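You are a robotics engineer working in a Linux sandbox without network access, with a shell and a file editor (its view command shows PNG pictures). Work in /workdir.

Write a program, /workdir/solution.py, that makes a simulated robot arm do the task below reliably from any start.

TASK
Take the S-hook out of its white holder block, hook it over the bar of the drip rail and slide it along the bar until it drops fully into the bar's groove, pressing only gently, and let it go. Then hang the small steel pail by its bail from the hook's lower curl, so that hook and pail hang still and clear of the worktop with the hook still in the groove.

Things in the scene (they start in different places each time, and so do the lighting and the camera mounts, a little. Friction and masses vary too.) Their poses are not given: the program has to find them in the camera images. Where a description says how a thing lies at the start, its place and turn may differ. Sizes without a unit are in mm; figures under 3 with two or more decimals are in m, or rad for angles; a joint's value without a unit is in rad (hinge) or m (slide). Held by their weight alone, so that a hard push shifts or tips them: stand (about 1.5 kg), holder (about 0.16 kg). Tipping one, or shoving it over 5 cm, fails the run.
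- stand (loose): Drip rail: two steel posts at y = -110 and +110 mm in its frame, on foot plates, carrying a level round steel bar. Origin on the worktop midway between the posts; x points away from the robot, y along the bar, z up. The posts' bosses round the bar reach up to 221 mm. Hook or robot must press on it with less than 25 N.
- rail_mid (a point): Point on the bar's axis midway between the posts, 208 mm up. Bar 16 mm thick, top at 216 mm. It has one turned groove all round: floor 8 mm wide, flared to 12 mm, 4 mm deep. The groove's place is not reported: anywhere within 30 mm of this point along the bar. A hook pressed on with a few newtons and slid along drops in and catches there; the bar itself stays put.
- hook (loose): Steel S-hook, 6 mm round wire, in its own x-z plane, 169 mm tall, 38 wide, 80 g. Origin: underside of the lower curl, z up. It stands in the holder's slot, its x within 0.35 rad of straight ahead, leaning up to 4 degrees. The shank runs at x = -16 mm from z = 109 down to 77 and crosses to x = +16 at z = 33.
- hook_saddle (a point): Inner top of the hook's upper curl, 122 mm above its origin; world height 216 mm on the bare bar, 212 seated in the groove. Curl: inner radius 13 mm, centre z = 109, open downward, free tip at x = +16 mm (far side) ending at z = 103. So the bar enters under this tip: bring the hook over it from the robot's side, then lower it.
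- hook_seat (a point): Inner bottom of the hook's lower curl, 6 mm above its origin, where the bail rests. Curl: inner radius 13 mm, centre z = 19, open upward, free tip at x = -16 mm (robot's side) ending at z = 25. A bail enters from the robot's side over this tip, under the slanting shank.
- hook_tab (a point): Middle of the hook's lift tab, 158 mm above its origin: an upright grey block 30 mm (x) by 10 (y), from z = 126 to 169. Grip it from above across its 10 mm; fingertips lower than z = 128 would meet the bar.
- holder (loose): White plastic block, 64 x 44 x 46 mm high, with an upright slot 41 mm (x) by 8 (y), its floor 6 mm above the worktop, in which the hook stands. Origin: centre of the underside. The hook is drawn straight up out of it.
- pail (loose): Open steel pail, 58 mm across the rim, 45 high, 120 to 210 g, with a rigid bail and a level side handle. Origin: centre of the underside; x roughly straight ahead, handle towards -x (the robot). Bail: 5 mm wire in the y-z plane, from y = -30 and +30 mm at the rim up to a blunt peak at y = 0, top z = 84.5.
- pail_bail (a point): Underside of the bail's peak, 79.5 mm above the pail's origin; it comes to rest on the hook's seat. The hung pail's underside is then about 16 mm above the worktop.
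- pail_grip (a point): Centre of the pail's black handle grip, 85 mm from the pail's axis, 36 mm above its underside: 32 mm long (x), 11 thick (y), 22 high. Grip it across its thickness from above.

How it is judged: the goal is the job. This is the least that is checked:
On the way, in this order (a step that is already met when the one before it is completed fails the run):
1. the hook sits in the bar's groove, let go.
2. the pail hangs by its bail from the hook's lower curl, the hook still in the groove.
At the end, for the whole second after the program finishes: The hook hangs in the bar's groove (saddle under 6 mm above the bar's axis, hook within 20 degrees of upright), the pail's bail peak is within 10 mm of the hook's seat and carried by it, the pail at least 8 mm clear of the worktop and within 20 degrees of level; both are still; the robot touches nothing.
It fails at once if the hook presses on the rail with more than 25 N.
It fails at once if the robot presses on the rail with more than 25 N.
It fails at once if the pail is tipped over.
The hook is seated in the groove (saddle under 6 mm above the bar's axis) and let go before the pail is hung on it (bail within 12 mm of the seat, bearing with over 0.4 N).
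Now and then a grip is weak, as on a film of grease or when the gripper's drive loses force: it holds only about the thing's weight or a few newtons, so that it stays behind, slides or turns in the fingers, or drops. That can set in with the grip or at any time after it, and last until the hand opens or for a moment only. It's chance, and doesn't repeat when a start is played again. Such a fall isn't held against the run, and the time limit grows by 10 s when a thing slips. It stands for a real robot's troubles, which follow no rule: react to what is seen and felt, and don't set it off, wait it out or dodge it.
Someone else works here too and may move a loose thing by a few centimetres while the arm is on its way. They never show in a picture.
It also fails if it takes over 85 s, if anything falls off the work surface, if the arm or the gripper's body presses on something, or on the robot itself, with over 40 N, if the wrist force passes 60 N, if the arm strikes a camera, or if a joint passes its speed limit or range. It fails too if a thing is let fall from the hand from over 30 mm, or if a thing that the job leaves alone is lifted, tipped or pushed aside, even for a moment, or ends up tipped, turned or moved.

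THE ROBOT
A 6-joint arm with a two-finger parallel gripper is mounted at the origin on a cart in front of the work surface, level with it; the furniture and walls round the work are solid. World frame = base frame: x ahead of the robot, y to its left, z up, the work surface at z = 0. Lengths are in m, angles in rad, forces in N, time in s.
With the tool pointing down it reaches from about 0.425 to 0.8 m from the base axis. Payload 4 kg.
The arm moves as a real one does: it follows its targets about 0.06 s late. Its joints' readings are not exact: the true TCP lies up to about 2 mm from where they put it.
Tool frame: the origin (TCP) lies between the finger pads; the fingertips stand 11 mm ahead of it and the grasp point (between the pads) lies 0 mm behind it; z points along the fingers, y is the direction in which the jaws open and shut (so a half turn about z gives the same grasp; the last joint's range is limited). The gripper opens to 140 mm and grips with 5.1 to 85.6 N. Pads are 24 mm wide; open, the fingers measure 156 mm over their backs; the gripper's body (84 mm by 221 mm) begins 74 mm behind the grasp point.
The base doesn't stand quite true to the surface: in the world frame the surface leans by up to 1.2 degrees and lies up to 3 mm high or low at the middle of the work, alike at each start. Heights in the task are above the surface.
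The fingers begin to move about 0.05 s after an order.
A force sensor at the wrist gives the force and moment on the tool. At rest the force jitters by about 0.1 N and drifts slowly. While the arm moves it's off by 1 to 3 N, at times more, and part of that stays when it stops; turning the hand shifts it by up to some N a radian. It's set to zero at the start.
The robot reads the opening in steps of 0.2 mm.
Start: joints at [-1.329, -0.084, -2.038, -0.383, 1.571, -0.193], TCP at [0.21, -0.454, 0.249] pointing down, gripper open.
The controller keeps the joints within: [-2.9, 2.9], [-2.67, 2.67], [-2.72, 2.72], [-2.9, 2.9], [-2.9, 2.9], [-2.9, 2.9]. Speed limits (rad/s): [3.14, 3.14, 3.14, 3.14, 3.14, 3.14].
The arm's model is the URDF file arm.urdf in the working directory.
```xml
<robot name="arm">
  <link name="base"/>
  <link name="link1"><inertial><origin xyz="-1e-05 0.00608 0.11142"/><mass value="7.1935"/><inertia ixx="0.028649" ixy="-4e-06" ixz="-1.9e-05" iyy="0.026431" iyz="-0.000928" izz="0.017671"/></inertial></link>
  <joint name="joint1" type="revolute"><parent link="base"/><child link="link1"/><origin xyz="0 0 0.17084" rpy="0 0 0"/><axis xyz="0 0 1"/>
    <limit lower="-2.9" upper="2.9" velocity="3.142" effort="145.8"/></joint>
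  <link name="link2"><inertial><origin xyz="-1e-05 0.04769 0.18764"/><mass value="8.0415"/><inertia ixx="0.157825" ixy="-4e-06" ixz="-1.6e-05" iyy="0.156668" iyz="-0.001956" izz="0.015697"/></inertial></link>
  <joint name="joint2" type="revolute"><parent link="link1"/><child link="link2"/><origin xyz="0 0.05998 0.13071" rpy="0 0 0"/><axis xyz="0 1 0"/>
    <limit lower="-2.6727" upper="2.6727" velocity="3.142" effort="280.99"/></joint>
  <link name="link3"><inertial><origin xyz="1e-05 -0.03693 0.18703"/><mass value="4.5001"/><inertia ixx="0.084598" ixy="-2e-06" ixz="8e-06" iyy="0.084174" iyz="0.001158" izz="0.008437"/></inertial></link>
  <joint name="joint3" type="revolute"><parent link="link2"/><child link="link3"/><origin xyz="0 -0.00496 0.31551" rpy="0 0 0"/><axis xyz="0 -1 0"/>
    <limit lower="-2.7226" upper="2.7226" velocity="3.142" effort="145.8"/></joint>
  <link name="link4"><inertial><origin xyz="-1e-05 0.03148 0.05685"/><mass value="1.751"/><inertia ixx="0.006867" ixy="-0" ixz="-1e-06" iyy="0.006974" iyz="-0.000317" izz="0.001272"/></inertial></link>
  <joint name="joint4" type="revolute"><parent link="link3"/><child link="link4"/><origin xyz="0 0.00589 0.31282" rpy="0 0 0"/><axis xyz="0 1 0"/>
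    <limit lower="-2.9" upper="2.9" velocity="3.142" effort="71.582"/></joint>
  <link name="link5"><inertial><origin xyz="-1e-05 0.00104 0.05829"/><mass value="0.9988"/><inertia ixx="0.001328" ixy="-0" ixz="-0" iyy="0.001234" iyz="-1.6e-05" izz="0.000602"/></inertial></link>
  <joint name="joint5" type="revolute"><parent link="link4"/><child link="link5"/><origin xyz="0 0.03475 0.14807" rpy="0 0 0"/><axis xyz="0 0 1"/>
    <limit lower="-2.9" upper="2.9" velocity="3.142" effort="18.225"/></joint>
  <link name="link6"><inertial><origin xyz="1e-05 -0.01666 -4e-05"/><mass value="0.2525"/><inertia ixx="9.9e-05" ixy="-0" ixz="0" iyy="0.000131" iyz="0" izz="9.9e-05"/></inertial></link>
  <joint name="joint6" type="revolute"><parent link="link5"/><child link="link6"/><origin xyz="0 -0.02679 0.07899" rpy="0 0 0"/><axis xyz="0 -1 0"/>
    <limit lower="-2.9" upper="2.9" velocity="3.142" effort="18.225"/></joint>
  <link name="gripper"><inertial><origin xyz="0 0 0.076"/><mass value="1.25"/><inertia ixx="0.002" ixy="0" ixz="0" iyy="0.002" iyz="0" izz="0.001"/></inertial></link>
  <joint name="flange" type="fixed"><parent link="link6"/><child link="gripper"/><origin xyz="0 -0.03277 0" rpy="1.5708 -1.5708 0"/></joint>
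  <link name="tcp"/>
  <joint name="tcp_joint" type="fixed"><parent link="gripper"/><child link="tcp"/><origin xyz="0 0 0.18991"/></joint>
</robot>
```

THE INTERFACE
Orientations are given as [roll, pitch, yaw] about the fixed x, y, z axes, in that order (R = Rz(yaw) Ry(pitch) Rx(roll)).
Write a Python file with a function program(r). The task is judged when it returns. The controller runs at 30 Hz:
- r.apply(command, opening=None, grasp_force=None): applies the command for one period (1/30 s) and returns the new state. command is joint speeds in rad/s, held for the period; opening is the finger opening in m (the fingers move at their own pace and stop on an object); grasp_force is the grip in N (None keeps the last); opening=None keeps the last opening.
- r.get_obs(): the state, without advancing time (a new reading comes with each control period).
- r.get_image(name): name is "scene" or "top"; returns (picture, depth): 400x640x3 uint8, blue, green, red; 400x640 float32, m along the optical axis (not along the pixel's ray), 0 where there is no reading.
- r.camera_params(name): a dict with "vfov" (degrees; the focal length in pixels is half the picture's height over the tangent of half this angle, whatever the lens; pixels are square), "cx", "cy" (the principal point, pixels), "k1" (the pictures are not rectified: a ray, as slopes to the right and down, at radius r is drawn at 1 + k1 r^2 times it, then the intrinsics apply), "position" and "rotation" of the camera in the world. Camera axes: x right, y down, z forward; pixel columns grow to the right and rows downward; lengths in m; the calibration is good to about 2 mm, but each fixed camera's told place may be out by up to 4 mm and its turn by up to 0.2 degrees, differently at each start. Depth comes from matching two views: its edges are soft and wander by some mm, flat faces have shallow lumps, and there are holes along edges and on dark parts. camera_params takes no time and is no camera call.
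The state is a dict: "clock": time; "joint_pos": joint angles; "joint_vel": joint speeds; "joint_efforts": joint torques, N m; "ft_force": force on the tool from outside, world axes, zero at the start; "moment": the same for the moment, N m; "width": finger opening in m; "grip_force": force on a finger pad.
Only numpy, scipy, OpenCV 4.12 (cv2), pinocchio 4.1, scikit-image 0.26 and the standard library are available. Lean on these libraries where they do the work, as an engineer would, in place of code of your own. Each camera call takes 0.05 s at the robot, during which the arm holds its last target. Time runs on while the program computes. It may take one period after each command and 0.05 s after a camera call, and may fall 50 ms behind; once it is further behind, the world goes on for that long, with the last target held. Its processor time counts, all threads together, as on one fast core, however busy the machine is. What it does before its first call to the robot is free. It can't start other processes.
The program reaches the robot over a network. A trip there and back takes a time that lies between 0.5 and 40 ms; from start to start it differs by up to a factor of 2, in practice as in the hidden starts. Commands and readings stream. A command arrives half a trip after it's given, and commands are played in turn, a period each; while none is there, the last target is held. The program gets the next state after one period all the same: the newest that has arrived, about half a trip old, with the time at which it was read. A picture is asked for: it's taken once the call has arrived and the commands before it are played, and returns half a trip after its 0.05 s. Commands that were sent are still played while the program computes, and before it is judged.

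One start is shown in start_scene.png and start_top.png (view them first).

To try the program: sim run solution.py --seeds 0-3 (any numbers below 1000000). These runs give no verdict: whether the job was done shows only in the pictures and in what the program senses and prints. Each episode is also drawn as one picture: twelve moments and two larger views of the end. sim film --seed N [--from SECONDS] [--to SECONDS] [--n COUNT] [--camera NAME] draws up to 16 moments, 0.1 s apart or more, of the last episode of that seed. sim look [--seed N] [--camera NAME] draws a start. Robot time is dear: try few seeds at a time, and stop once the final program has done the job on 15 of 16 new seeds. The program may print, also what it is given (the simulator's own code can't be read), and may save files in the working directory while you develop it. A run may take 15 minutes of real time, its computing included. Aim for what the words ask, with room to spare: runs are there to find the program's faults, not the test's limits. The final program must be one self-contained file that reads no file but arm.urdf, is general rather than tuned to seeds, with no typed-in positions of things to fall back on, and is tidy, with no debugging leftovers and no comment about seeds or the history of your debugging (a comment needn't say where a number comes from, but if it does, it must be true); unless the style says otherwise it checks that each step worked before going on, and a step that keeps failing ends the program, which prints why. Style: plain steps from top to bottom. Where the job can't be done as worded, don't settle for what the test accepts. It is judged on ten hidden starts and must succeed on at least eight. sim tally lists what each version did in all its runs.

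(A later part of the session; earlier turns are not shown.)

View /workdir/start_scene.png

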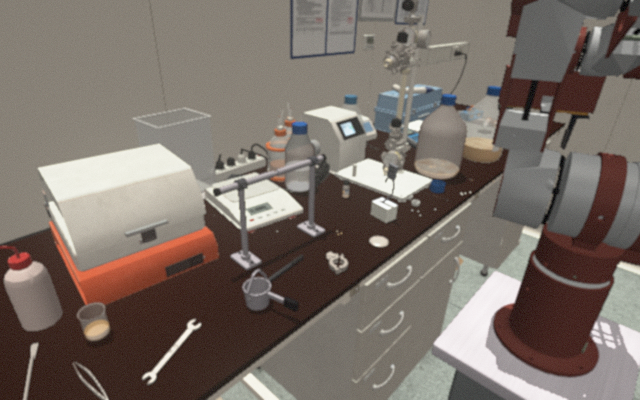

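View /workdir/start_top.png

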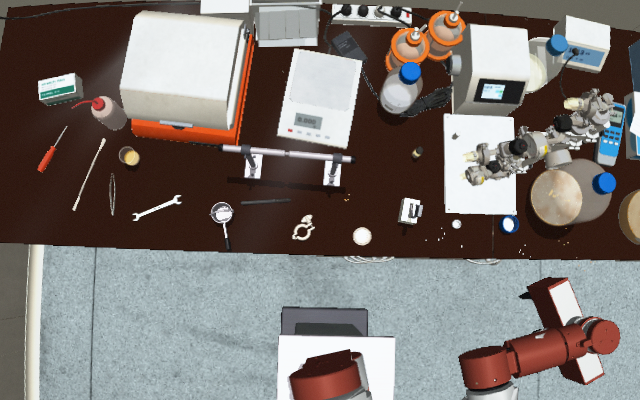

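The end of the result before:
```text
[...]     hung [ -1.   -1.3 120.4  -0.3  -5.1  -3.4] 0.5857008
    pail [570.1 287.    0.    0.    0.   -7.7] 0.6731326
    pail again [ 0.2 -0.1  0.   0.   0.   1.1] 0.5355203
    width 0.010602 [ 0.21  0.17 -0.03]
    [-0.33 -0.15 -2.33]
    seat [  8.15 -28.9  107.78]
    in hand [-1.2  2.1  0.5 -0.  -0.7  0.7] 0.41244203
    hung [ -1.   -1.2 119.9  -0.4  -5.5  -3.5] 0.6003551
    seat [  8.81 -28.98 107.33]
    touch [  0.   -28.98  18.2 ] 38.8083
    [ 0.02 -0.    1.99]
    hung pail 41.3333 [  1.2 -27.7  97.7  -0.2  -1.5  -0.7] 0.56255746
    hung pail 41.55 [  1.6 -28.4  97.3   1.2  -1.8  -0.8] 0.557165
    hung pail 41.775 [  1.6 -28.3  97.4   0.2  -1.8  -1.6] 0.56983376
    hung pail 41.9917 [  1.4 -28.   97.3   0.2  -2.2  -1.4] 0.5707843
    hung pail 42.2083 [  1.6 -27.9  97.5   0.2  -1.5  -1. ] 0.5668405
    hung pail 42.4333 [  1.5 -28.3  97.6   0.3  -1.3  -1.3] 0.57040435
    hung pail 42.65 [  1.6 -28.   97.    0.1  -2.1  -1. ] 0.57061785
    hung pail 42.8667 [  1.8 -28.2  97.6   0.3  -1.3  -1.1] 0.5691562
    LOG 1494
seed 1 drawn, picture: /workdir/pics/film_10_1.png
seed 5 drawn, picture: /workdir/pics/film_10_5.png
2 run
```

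```bash
cd /workdir/dev; python3 show.py 1494 3 44; cp ../pics/a.png ../pics/b.png; python3 show.py 1494 12 24; cp ../pics/p.png ../pics/p2.png;  python3 show.py 1494 24 42
```

View /workdir/pics/p2.png

View /workdir/pics/p.png

View /workdir/pics/a.png

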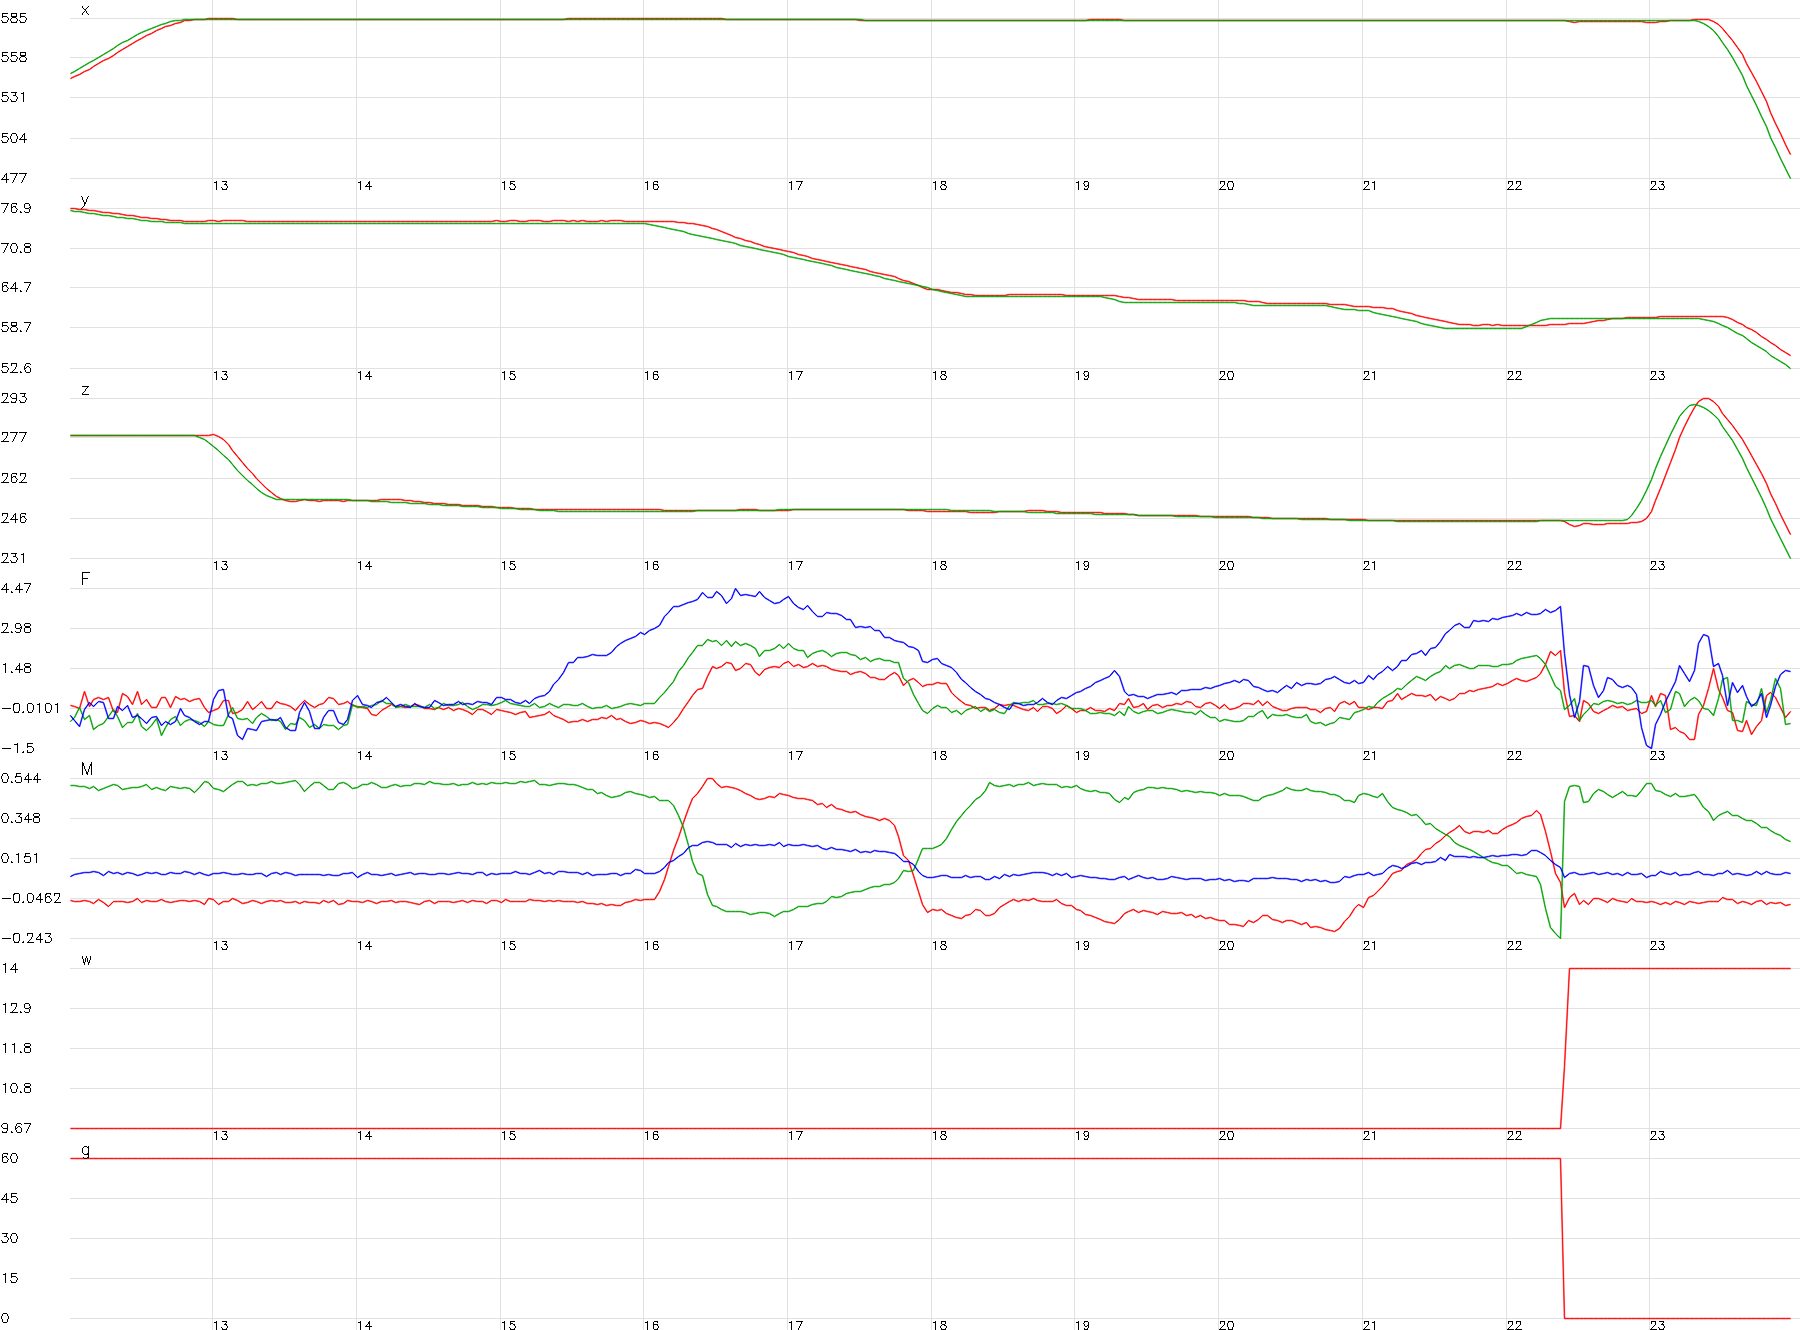

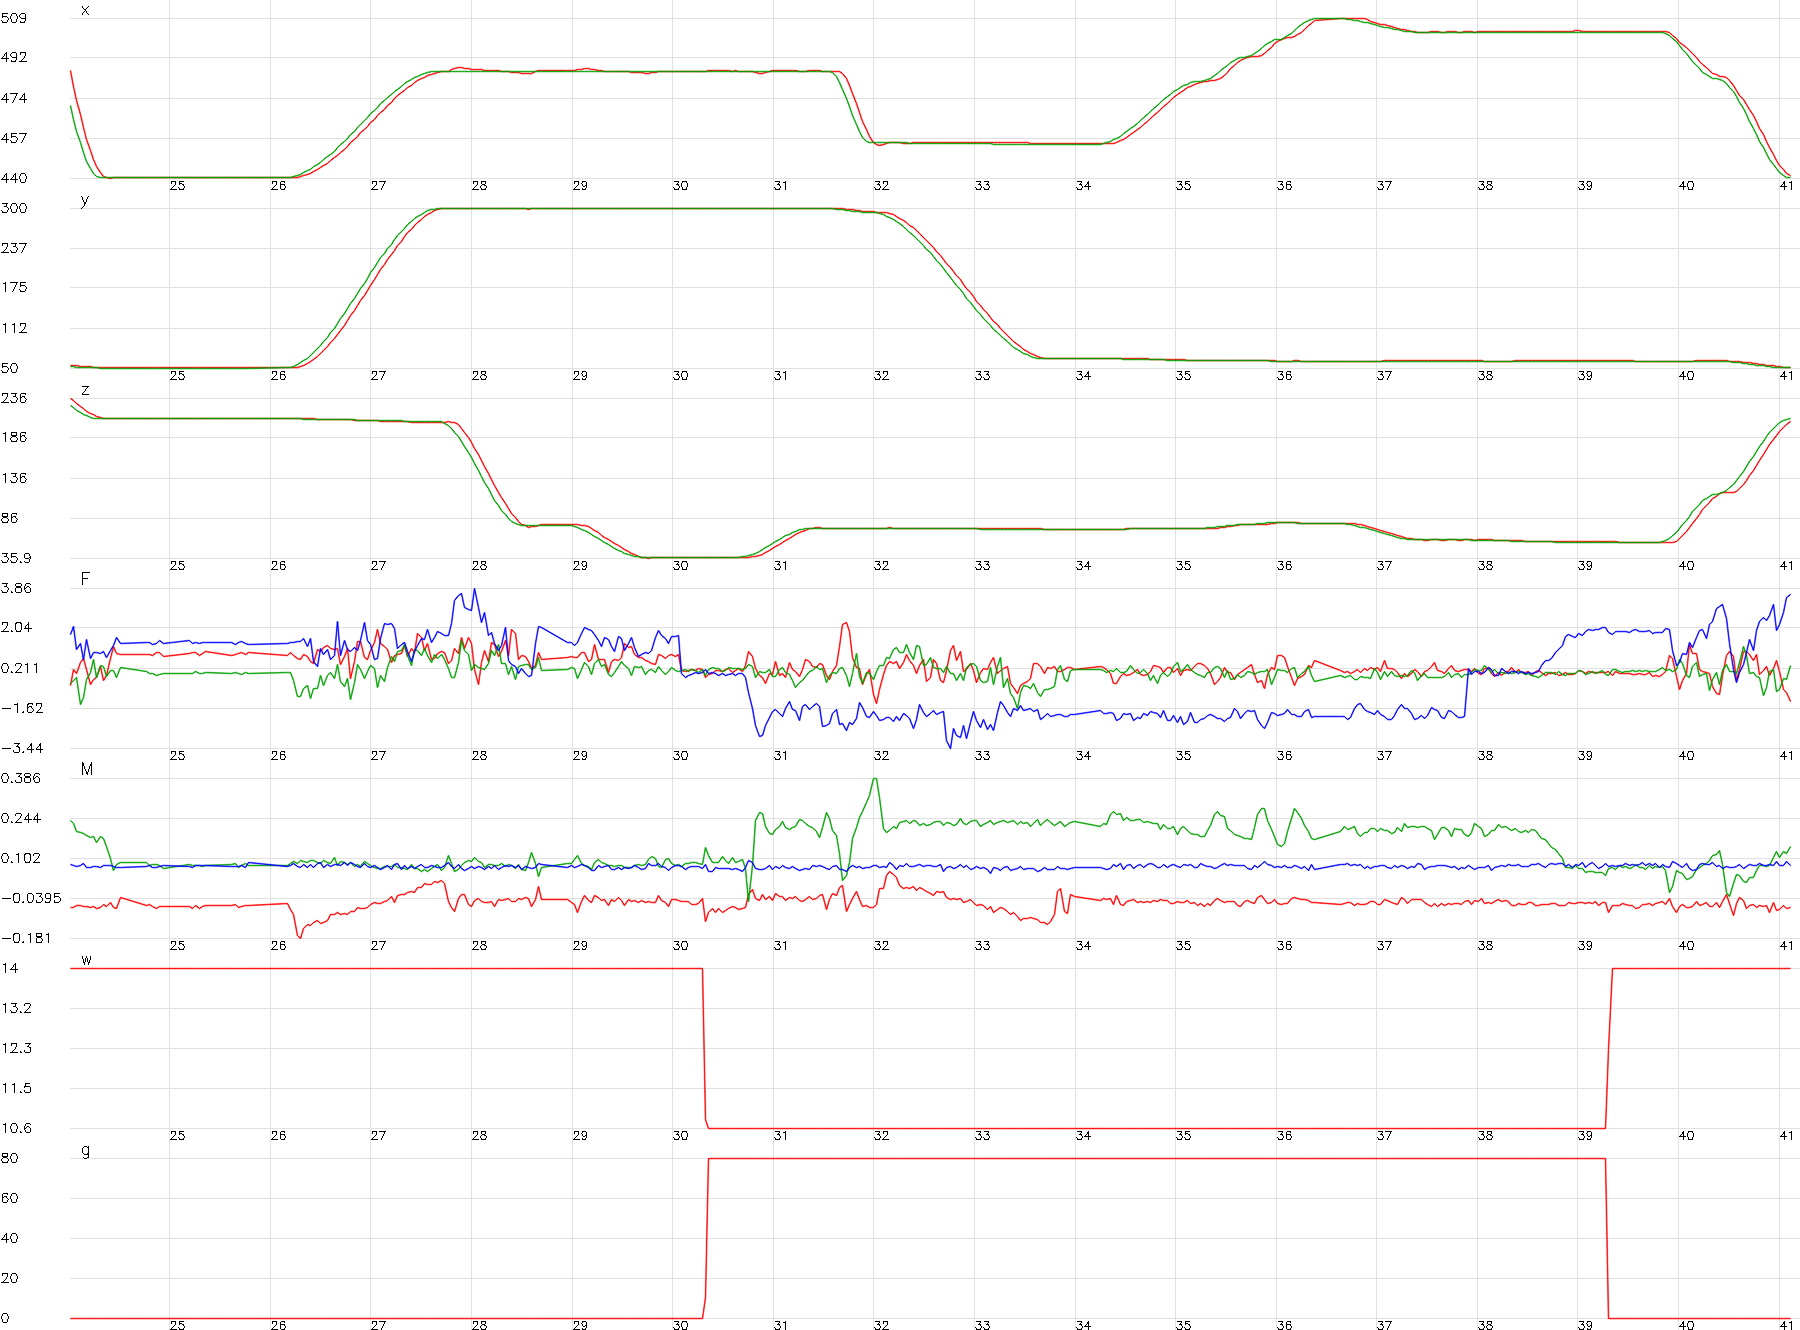

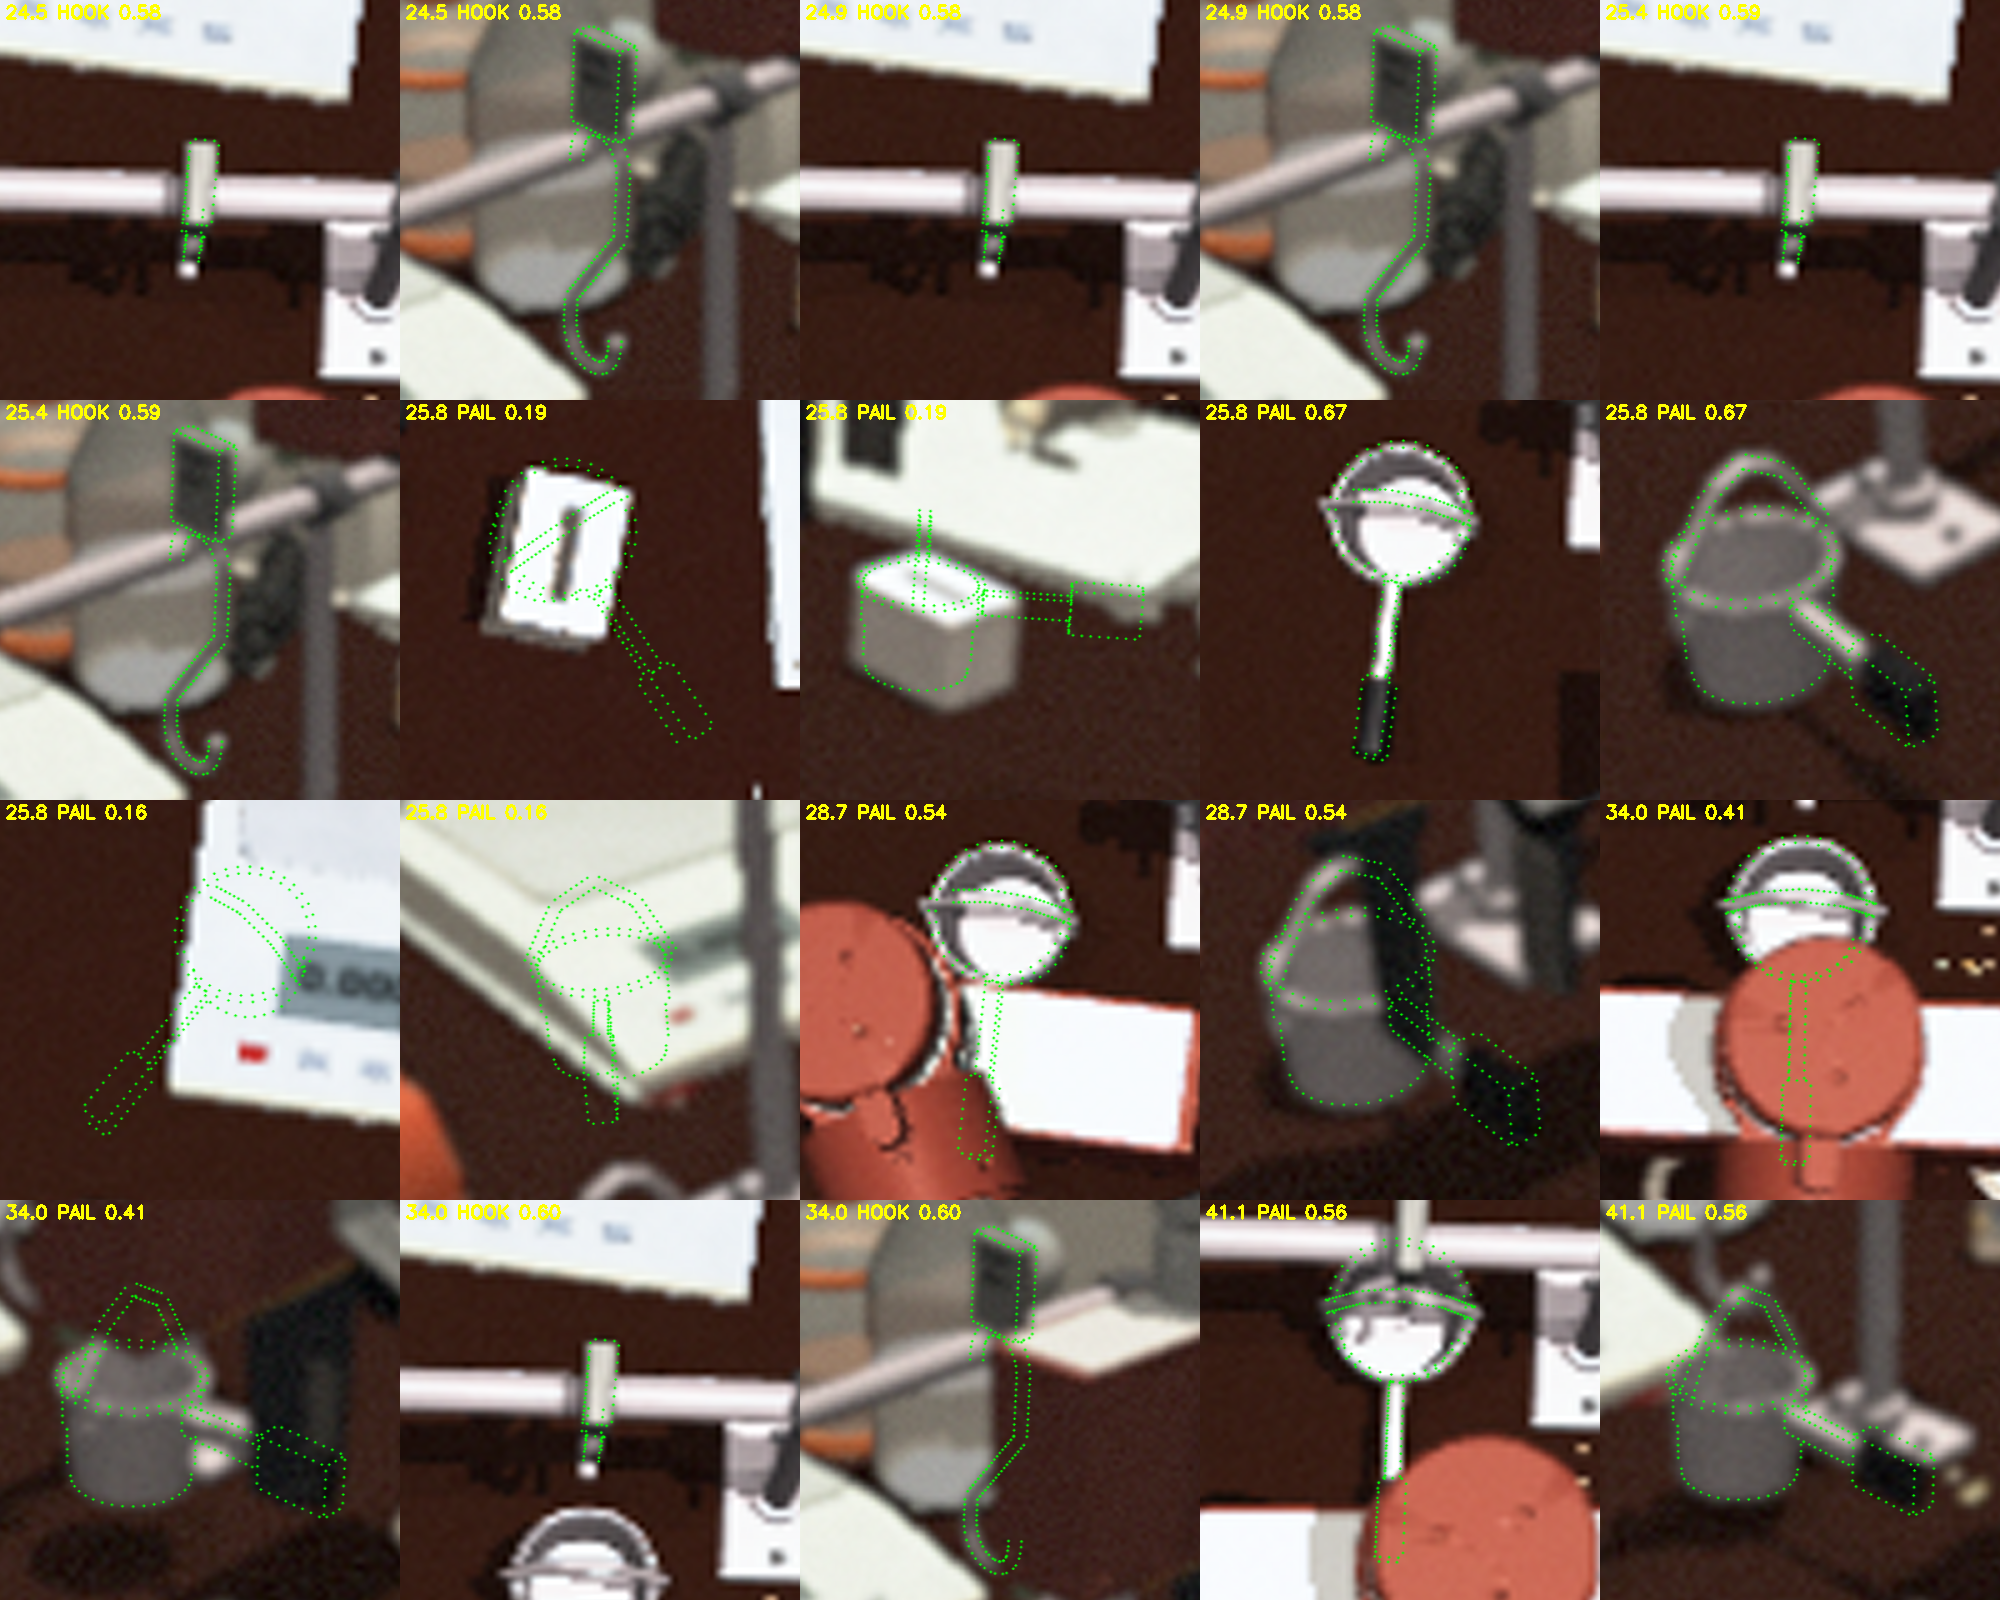

